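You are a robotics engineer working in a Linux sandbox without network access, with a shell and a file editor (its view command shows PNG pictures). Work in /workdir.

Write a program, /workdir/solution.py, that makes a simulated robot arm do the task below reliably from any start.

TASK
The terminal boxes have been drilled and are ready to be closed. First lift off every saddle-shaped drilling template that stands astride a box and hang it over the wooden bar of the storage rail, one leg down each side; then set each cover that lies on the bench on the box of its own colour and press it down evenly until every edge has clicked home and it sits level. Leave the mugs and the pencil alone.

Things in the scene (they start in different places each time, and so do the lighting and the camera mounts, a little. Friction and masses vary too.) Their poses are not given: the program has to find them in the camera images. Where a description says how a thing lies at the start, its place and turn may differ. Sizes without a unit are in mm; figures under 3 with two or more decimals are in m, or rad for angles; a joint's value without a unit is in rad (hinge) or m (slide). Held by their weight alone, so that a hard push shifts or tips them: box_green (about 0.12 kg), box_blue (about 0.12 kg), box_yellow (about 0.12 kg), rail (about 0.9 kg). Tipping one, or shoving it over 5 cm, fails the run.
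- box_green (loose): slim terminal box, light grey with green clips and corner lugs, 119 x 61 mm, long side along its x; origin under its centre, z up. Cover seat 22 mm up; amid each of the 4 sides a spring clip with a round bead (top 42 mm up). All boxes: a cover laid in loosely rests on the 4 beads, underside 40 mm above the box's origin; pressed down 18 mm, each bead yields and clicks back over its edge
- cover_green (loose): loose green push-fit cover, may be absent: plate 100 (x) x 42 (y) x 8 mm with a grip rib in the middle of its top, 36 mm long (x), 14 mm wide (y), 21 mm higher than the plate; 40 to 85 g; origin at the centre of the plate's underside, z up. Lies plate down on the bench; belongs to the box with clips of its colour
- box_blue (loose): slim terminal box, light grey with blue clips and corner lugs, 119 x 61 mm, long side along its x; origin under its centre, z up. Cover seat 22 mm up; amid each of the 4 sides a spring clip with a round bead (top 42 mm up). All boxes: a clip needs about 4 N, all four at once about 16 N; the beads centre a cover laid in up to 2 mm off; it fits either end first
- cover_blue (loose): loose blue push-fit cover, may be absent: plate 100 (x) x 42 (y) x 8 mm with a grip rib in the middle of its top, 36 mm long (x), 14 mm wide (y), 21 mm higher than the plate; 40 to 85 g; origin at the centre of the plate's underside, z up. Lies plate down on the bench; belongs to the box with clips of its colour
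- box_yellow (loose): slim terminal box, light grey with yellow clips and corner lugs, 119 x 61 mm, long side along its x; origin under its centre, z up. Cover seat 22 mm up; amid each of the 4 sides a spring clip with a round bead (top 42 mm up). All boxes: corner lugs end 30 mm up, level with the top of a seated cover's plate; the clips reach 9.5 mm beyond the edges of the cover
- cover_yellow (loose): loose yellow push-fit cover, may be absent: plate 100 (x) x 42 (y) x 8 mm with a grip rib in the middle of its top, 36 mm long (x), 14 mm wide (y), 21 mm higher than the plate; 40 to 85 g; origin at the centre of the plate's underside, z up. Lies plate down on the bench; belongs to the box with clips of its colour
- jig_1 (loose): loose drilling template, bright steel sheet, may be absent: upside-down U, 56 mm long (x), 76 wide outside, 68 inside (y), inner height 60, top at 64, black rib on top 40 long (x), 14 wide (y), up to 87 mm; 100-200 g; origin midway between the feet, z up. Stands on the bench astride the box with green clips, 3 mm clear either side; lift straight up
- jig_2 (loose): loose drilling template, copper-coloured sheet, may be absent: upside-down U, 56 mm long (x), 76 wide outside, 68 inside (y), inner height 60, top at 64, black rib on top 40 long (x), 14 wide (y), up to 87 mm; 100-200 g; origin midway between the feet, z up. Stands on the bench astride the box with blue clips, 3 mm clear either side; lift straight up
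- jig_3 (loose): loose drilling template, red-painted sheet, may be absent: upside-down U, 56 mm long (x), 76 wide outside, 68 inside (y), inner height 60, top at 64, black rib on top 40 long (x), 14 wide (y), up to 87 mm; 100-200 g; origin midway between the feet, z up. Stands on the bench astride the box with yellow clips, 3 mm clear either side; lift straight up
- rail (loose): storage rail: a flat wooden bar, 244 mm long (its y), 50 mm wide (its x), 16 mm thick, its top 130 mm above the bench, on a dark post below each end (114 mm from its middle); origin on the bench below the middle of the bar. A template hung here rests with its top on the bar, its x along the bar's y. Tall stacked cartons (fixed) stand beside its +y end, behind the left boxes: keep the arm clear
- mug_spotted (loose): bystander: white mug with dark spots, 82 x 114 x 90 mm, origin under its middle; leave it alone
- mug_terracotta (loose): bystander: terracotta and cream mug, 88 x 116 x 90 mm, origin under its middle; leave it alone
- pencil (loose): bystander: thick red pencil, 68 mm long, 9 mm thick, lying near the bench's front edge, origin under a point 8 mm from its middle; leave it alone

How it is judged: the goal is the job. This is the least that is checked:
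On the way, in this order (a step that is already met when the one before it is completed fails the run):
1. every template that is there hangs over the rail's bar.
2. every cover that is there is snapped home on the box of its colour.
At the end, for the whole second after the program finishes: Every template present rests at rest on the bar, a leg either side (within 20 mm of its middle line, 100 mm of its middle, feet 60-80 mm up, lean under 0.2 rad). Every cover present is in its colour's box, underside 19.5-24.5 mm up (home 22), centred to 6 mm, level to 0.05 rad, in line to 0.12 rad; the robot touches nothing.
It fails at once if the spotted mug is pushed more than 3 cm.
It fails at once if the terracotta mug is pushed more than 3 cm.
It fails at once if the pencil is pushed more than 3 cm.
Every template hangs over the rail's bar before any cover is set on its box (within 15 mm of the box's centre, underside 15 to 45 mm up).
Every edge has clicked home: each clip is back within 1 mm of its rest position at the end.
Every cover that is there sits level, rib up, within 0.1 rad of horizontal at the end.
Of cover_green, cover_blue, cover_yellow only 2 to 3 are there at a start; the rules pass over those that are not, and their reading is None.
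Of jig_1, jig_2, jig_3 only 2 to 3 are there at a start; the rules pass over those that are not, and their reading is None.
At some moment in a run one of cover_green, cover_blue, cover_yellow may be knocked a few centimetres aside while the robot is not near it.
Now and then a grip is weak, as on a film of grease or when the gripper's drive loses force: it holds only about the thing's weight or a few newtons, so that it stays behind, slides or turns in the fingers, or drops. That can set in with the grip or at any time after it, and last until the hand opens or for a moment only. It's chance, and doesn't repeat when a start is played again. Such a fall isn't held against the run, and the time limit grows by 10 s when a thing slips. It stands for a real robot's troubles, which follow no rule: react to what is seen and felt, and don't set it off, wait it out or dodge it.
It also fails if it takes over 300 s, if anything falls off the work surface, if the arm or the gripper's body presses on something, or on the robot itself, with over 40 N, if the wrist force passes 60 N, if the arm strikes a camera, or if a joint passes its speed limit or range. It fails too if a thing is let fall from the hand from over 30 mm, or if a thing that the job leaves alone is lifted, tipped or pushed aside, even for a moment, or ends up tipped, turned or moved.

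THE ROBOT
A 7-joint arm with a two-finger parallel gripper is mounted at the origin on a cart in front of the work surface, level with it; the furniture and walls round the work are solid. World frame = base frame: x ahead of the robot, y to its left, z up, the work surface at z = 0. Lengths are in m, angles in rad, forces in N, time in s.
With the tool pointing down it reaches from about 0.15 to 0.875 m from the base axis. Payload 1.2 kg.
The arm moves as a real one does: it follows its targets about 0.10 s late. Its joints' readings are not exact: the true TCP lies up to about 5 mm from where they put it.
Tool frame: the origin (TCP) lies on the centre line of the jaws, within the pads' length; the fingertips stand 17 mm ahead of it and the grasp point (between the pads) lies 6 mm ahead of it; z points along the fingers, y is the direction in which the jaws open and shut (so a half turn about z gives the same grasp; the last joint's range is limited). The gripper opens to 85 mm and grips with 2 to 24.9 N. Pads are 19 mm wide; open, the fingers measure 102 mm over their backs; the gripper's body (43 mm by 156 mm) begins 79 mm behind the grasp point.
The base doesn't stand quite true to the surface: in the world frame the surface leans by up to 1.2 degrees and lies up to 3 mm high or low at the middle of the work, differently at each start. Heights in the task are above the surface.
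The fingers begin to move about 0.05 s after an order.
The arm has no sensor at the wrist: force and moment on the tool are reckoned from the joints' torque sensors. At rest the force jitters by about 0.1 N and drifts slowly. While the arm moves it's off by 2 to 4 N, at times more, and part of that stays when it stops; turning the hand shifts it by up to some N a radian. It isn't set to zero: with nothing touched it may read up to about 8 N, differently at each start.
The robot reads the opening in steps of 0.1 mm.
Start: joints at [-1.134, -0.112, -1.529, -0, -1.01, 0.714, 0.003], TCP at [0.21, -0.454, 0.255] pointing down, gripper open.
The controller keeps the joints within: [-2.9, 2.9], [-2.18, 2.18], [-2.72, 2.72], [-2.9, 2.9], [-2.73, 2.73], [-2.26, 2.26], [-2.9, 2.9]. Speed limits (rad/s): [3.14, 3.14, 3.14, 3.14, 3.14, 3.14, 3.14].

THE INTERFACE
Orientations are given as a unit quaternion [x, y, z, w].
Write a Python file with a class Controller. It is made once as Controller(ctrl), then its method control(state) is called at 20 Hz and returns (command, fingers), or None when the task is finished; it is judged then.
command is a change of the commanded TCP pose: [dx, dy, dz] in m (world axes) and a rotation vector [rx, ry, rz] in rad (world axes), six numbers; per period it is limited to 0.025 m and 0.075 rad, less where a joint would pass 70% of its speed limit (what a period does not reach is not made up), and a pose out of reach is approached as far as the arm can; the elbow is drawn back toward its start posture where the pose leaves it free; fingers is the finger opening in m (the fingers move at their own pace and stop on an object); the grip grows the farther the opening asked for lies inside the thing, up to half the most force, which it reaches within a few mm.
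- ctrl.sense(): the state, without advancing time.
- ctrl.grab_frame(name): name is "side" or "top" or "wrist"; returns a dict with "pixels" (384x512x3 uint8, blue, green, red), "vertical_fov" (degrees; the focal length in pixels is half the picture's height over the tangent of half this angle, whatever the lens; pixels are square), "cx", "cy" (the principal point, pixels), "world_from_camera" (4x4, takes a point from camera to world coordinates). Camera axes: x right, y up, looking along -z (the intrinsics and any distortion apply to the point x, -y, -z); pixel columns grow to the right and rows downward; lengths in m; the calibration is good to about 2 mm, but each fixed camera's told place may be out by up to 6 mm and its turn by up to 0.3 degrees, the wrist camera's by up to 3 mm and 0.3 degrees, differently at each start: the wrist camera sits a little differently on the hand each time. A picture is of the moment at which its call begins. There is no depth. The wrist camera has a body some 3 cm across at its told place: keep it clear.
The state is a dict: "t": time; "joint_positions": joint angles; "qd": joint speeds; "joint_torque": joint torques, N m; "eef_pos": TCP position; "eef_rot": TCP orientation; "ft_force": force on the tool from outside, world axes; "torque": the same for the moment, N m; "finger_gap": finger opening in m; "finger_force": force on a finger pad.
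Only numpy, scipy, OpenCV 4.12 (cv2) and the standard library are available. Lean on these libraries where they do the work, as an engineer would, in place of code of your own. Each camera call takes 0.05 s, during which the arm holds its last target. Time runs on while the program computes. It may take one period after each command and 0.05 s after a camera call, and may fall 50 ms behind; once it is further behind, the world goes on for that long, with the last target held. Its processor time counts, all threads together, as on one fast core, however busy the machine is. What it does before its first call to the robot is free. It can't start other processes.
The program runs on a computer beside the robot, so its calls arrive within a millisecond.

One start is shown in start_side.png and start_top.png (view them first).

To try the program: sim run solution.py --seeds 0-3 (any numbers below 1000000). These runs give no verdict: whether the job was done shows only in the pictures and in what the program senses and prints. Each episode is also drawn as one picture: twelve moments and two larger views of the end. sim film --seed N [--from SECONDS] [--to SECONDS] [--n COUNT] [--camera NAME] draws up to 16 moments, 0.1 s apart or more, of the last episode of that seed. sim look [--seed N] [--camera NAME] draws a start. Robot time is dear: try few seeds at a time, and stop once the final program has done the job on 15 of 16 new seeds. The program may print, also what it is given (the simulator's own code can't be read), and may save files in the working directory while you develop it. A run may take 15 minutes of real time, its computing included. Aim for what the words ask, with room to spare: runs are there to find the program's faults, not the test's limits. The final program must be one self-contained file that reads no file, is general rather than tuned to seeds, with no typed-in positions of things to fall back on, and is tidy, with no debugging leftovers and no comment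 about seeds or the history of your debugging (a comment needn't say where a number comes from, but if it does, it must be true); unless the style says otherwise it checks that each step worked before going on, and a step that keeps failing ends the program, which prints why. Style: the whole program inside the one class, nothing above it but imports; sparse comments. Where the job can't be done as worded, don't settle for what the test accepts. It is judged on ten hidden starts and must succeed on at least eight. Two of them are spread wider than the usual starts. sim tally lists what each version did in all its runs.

View /workdir/start_side.png

View /workdir/start_top.png

```bash
cd /workdir; ls -la; sim --help; sim run --help; sim look --help; sim film --help; nproc; python3 -V
```

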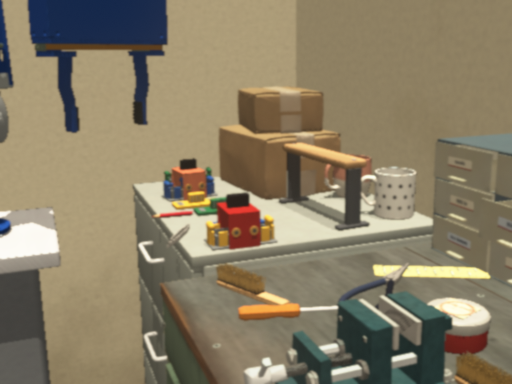

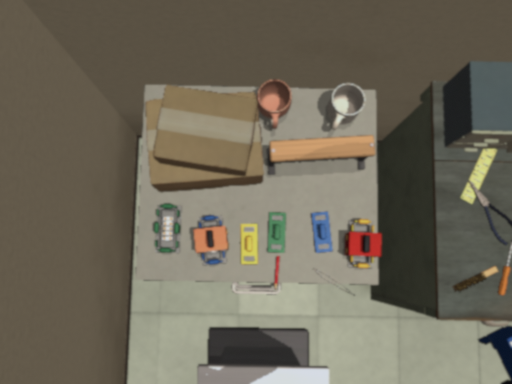

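```text
total 388
drwxr-xr-x  3 agent agent   4096 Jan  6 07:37 .
drwxr-xr-x 23 root  root    4096 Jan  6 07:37 ..
drwxr-xr-x  2 agent agent   4096 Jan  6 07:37 pics
-rw-r--r--  1 agent agent 207095 Jan  1  1970 start_side.png
-rw-r--r--  1 agent agent 174006 Jan  1  1970 start_top.png
usage: sim [-h] {run,look,film,tally} ...

positional arguments:
  {run,look,film,tally}

options:
  -h, --help            show this help message and exit
usage: sim run [-h] [--seeds SEEDS] [--film] program

positional arguments:
  program

options:
  -h, --help     show this help message and exit
  --seeds SEEDS
  --film
usage: sim look [-h] [--seed SEED] [--camera CAMERA]

options:
  -h, --help       show this help message and exit
  --seed SEED
  --camera CAMERA
usage: sim film [-h] [--seed SEED] [--from START] [--to STOP] [--n N]
                [--camera CAMERA]

options:
  -h, --help       show this help message and exit
  --seed SEED
  --from START
  --to STOP
  --n N
  --camera CAMERA
4
Python 3.13.15
```

```bash
cd /workdir; for s in 1 2 3 4 5 6 7 8; do sim look --seed $s --camera top; done; sim look --seed 1 --camera wrist; sim look --seed 1; ls pics; sim tally; python3 -c "import cv2,scipy,numpy;print(cv2.__version__,scipy.__version__,numpy.__version__)"; pip list 2>/dev/null
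```

```text
picture: /workdir/pics/look_1.png
picture: /workdir/pics/look_2.png
picture: /workdir/pics/look_3.png
picture: /workdir/pics/look_4.png
picture: /workdir/pics/look_5.png
picture: /workdir/pics/look_6.png
picture: /workdir/pics/look_7.png
picture: /workdir/pics/look_8.png
picture: /workdir/pics/look_9.png
picture: /workdir/pics/look_10.png
look_1.png
look_10.png
look_2.png
look_3.png
look_4.png
look_5.png
look_6.png
look_7.png
look_8.png
look_9.png
no runs yet
4.12.0 1.16.1 2.3.5
```

```bash
cd /workdir; python3 -c "
import cv2,numpy as np
ims=[cv2.imread(f'pics/look_{i}.png') for i in range(1,11)]
print([i.shape for i in ims])
ims=[cv2.resize(i,(512,384)) for i in ims]
ims+=[ims[0]*0]*2
cv2.imwrite('m.png',np.vstack([np.hstack(ims[i:i+3]) for i in (0,3,6,9)]))"
```

View /workdir/m.png

```text
[(384, 512, 3), (384, 512, 3), (384, 512, 3), (384, 512, 3), (384, 512, 3), (384, 512, 3), (384, 512, 3), (384, 512, 3), (384, 512, 3), (384, 512, 3)]
```

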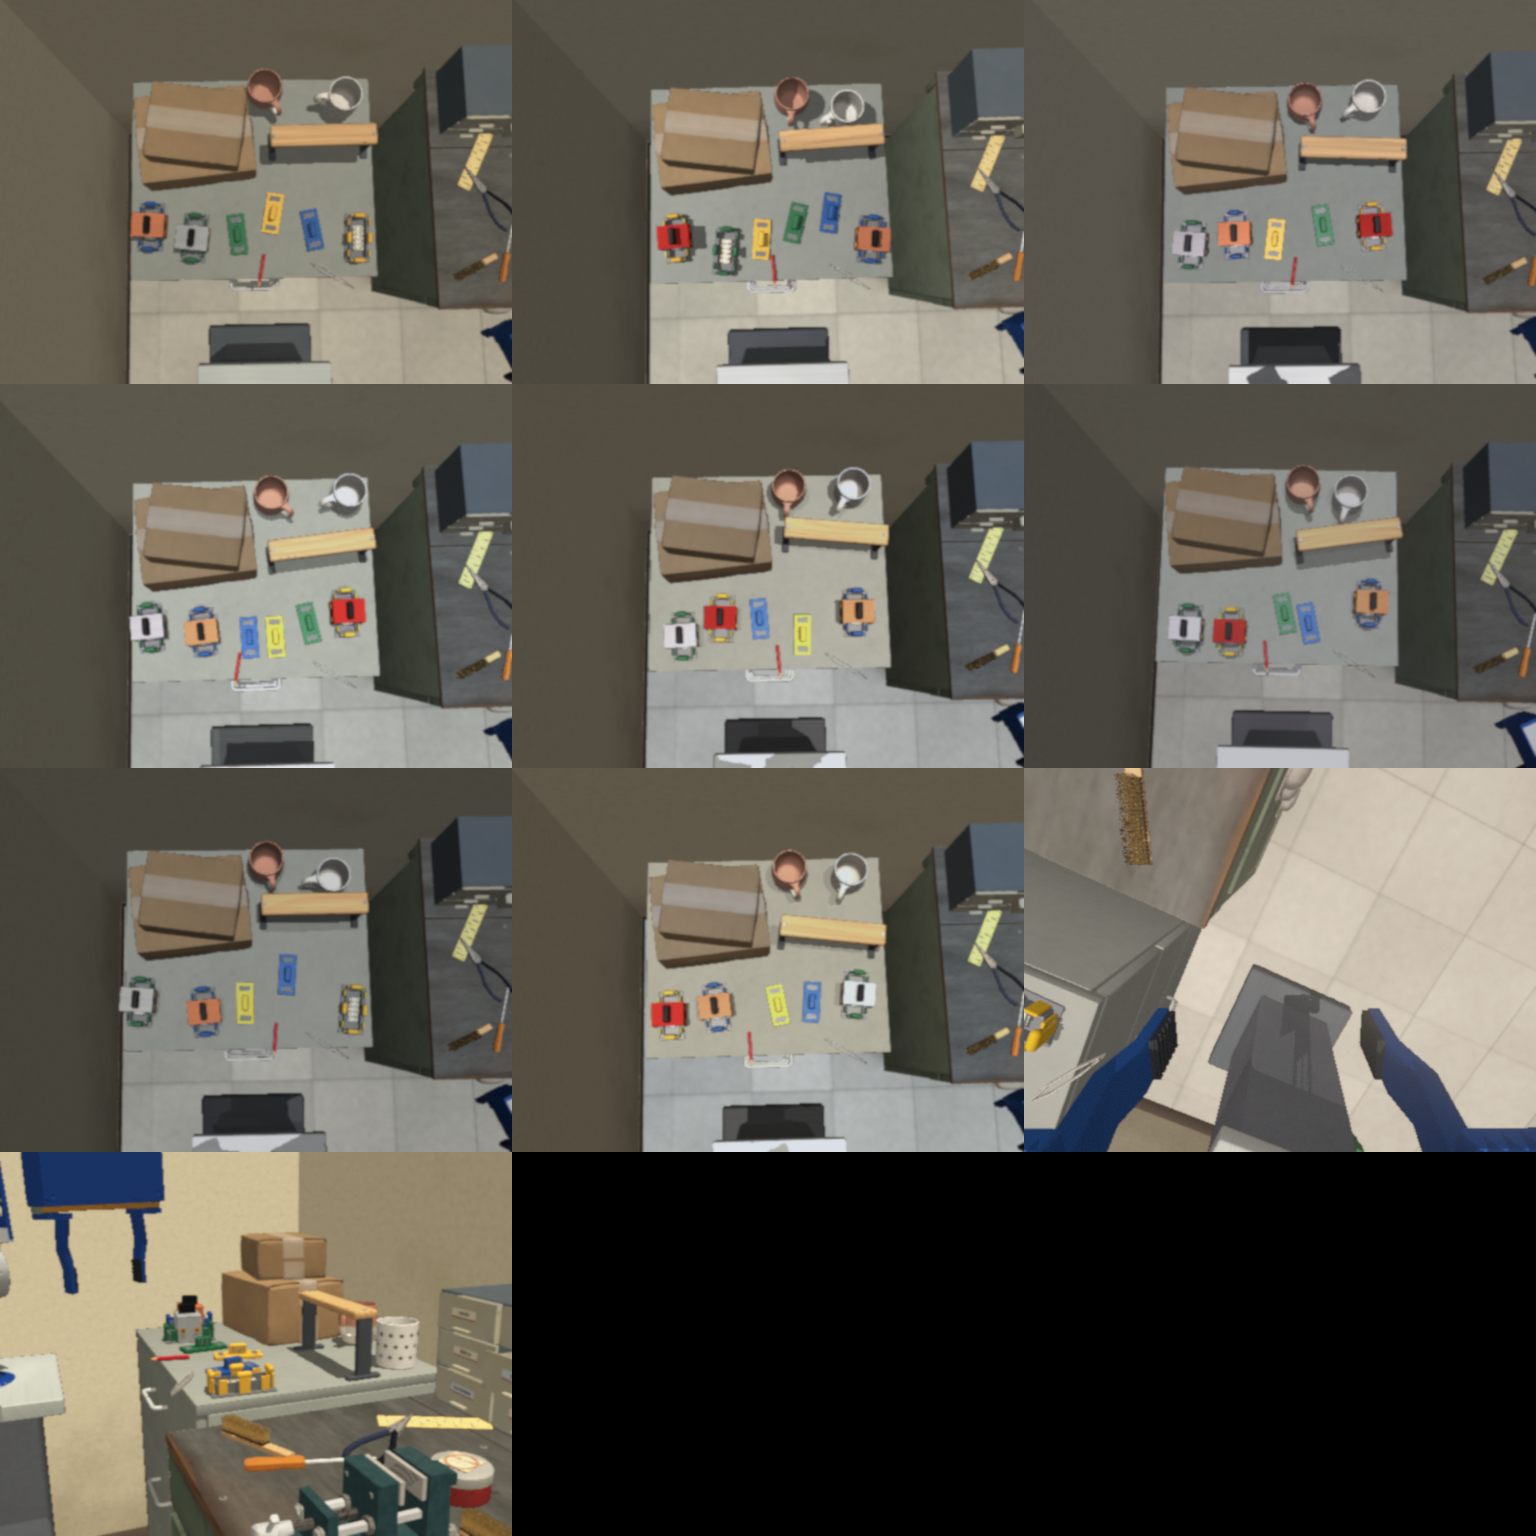

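```bash
cd /workdir; mkdir -p d; cat > p0.py <<'E'
import numpy as np, pickle
class Controller:
    def __init__(s,ctrl):
        s.c=ctrl
        np.set_printoptions(precision=4,suppress=True)
        print(ctrl.sense())
        print([a for a in dir(ctrl) if not a.startswith('_')])
        for n in ('top','side','wrist'):
            f=ctrl.grab_frame(n)
            print(n,{k:v for k,v in f.items() if k!='pixels'})
            pickle.dump(f,open(f'd/p0_{n}.pkl','wb'))
    def control(s,st): return None
E
sim run p0.py --seeds 1; ls d pics
```

```text
seed 1: ran (1.45 s)
  peaks (forces smoothed over 0.04 s; joint_speed as a share of its limit): {'wrist_N': 0.2, 'joint_speed': 0.0}
  printed:
    {'t': 0.0, 'joint_positions': array([-1.137 , -0.1079, -1.5295,  0.0027, -1.0158,  0.7118,  0.0029]), 'qd': array([-0.0016, -0.0002,  0.0015, -0.0016,  0.0005,  0.0008, -0.0002]), 'joint_torque': array([  0.8733, -13.2506,  17.8641,   0.1746,   0.7677,   0.3707,
             0.0732]), 'eef_pos': array([ 0.2091, -0.4525,  0.2532]), 'eef_rot': array([ 0.5394,  0.8421,  0.0032, -0.0025]), 'ft_force': array([-0.4463, -2.5428, -0.4552]), 'torque': array([-0.0982, -0.0018,  0.0702]), 'finger_force': 0.0, 'finger_gap': 0.08463}
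    ['Unreachable', 'grab_frame', 'sense']
    top {'vertical_fov': 38.981883855871324, 'cx': 253.85747328304296, 'cy': 190.38499006114566, 'world_from_camera': array([[-0.0191,  0.9935, -0.1121,  0.411 ],
           [-0.9998, -0.0183,  0.0078,  0.0338],
           [ 0.0057,  0.1122,  0.9937,  1.3341],
           [ 0.    ,  0.    ,  0.    ,  1.    ]])}
    side {'vertical_fov': 35.99582185991152, 'cx': 258.15072901075325, 'cy': 186.5177692790306, 'world_from_camera': array([[ 0.9336,  0.1134, -0.3399,  0.1318],
           [-0.3574,  0.2261, -0.9062, -1.1747],
           [-0.0259,  0.9675,  0.2516,  0.3489],
           [ 0.    ,  0.    ,  0.    ,  1.    ]])}
    wrist {'vertical_fov': 55.883312984570374, 'cx': 253.23666346336378, 'cy': 186.4359912704443, 'world_from_camera': array([[-0.9087,  0.3991,  0.1222,  0.2409],
           [-0.4174, -0.8672, -0.2717, -0.5264],
           [-0.0024, -0.2979,  0.9546,  0.3868],
           [ 0.    ,  0.    ,  0.    ,  1.    ]])}
1 run
d:
p0_side.pkl
p0_top.pkl
p0_wrist.pkl

pics:
look_1.png
look_10.png
look_2.png
look_3.png
look_4.png
look_5.png
look_6.png
look_7.png
look_8.png
look_9.png
```

```bash
cd /workdir; python3 -c "
import cv2,pickle,numpy as np
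a=[pickle.load(open(f'd/p0_{n}.pkl','rb'))['pixels'] for n in ('top','side')]
cv2.imwrite('a.png',cv2.resize(a[0][60:300,110:410],None,fx=4,fy=4,interpolation=cv2.INTER_CUBIC))
cv2.imwrite('b.png',cv2.resize(a[1][60:280,120:450],None,fx=4,fy=4,interpolation=cv2.INTER_CUBIC))
"
```

View /workdir/a.png

View /workdir/b.png

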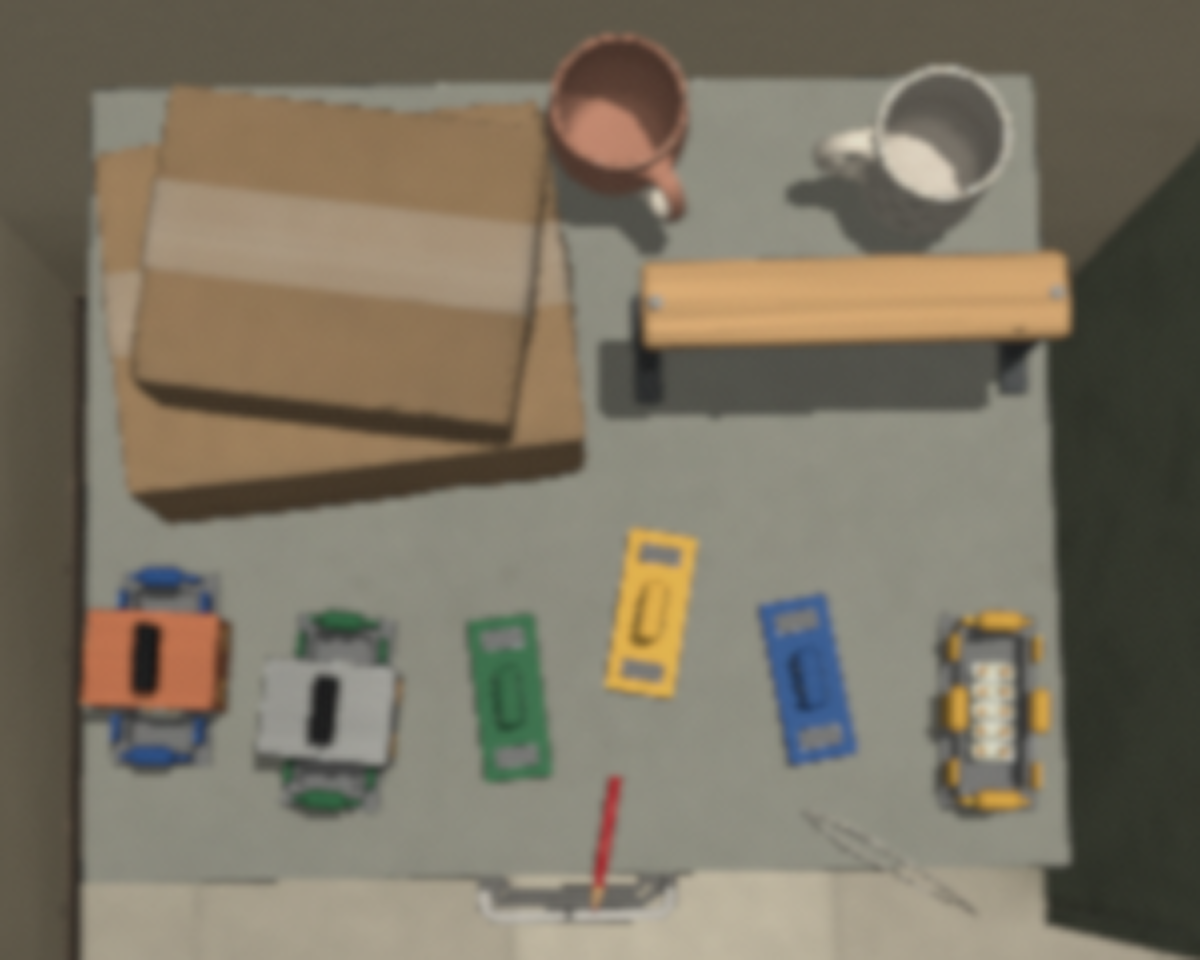

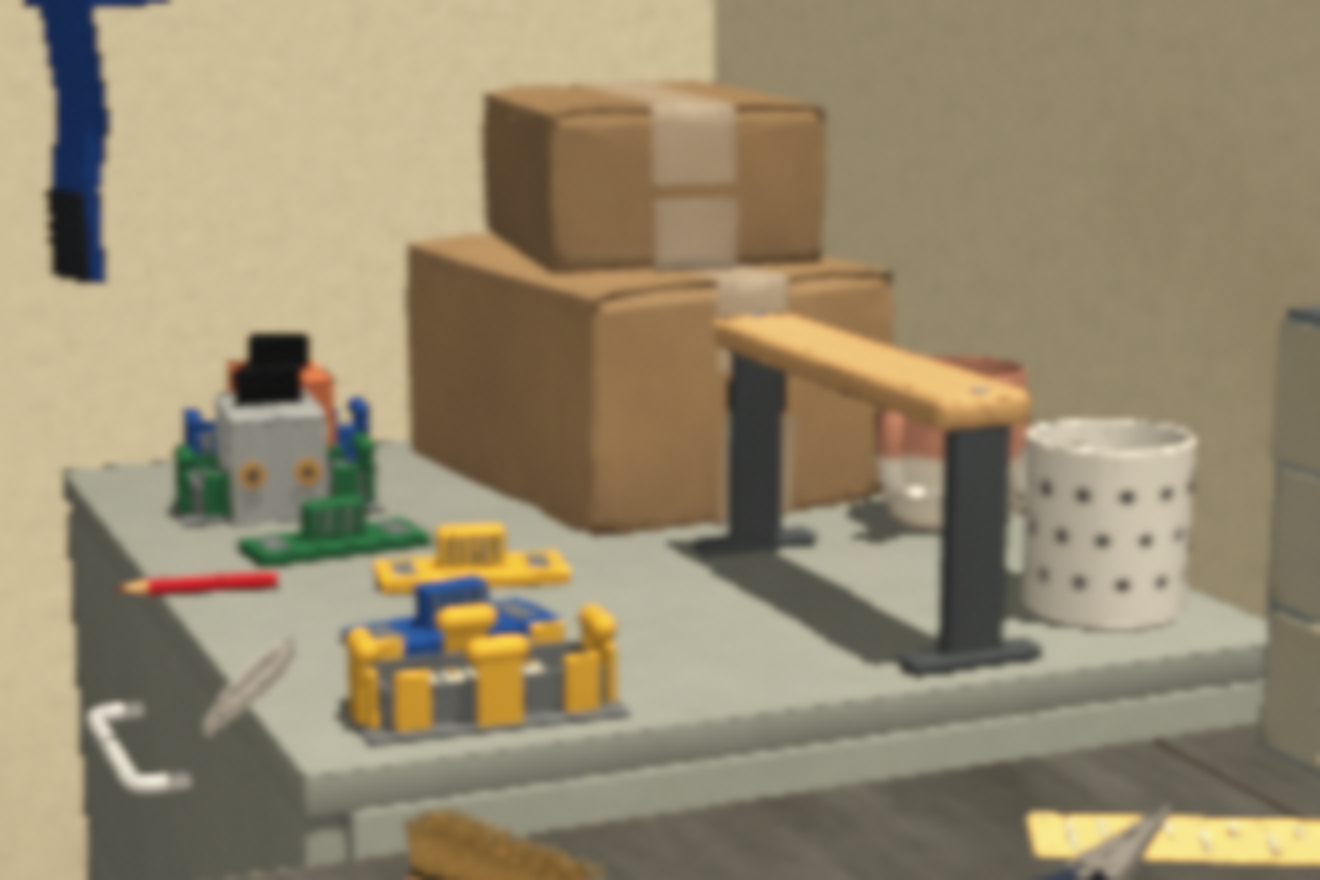

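```bash
cd /workdir; cat > u.py <<'E'
import cv2,pickle,numpy as np
np.set_printoptions(precision=4,suppress=True,linewidth=150)
def ray(f,u,v):
    F=192/np.tan(np.radians(f['vertical_fov'])/2);T=np.array(f['world_from_camera'])
    return T[:3,3],T[:3,:3]@np.array([(u-f['cx'])/F,-(v-f['cy'])/F,-1])
def onz(f,u,v,z):
    o,d=ray(f,u,v);return o+d*(z-o[2])/d[2]
def tri(rs):
    A=0;b=0
    for o,d in rs:
        d=d/np.linalg.norm(d);P=np.eye(3)-np.outer(d,d);A=A+P;b=b+P@o
    return np.linalg.solve(A,b)
E
python3 -c "
from u import *
t,s=[pickle.load(open(f'd/p0_{n}.pkl','rb')) for n in ('top','side')]
T=lambda u,v:(u/4+110,v/4+60)
S=lambda u,v:(u/4+120,v/4+60)
for a,b in [((582,440),(595,305)),((130,492),(410,245)),((512,425),(555,118)),((135,378),(487,95)),((545,105),(823,108)),((1070,335),(940,410)),((1070,862),(305,775))]:
  print(tri([ray(t,*T(*a)),ray(s,*S(*b))]))
for a,z in [((145,658),.087),((323,710),.087),((510,697),.01),((650,612),.01),((808,680),.01),((998,710),.04),((85,880),0),((95,92),0),((1030,78),0),((645,305),.13),((1068,292),.13),((945,133),.09),((620,105),.09),((615,778),0)]: print(a,onz(t,*T(*a),z))
"
```

```text
[0.5997 0.0175 0.1281]
[0.5742 0.2708 0.1315]
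[0.5932 0.0546 0.2272]
[0.6219 0.2496 0.2251]
[0.7565 0.0369 0.226 ]
[ 0.6553 -0.2626  0.1175]
[ 0.3518 -0.2753 -0.0024]
(145, 658) [0.4775 0.2725 0.087 ]
(323, 710) [0.4459 0.1706 0.087 ]
(510, 697) [0.4537 0.0653 0.01  ]
(650, 612) [ 0.5039 -0.021   0.01  ]
(808, 680) [ 0.4606 -0.1164  0.01  ]
(998, 710) [ 0.4396 -0.2255  0.04  ]
(85, 880) [0.3482 0.3251 0.    ]
(95, 92) [0.8403 0.3218 0.    ]
(1030, 78) [ 0.8392 -0.2702  0.    ]
(645, 305) [ 0.6692 -0.0172  0.13  ]
(1068, 292) [ 0.6724 -0.2568  0.13  ]
(945, 133) [ 0.7778 -0.1981  0.09  ]
(620, 105) [ 0.7981 -0.0069  0.09  ]
(615, 778) [0.4035 0.0023 0.    ]
```

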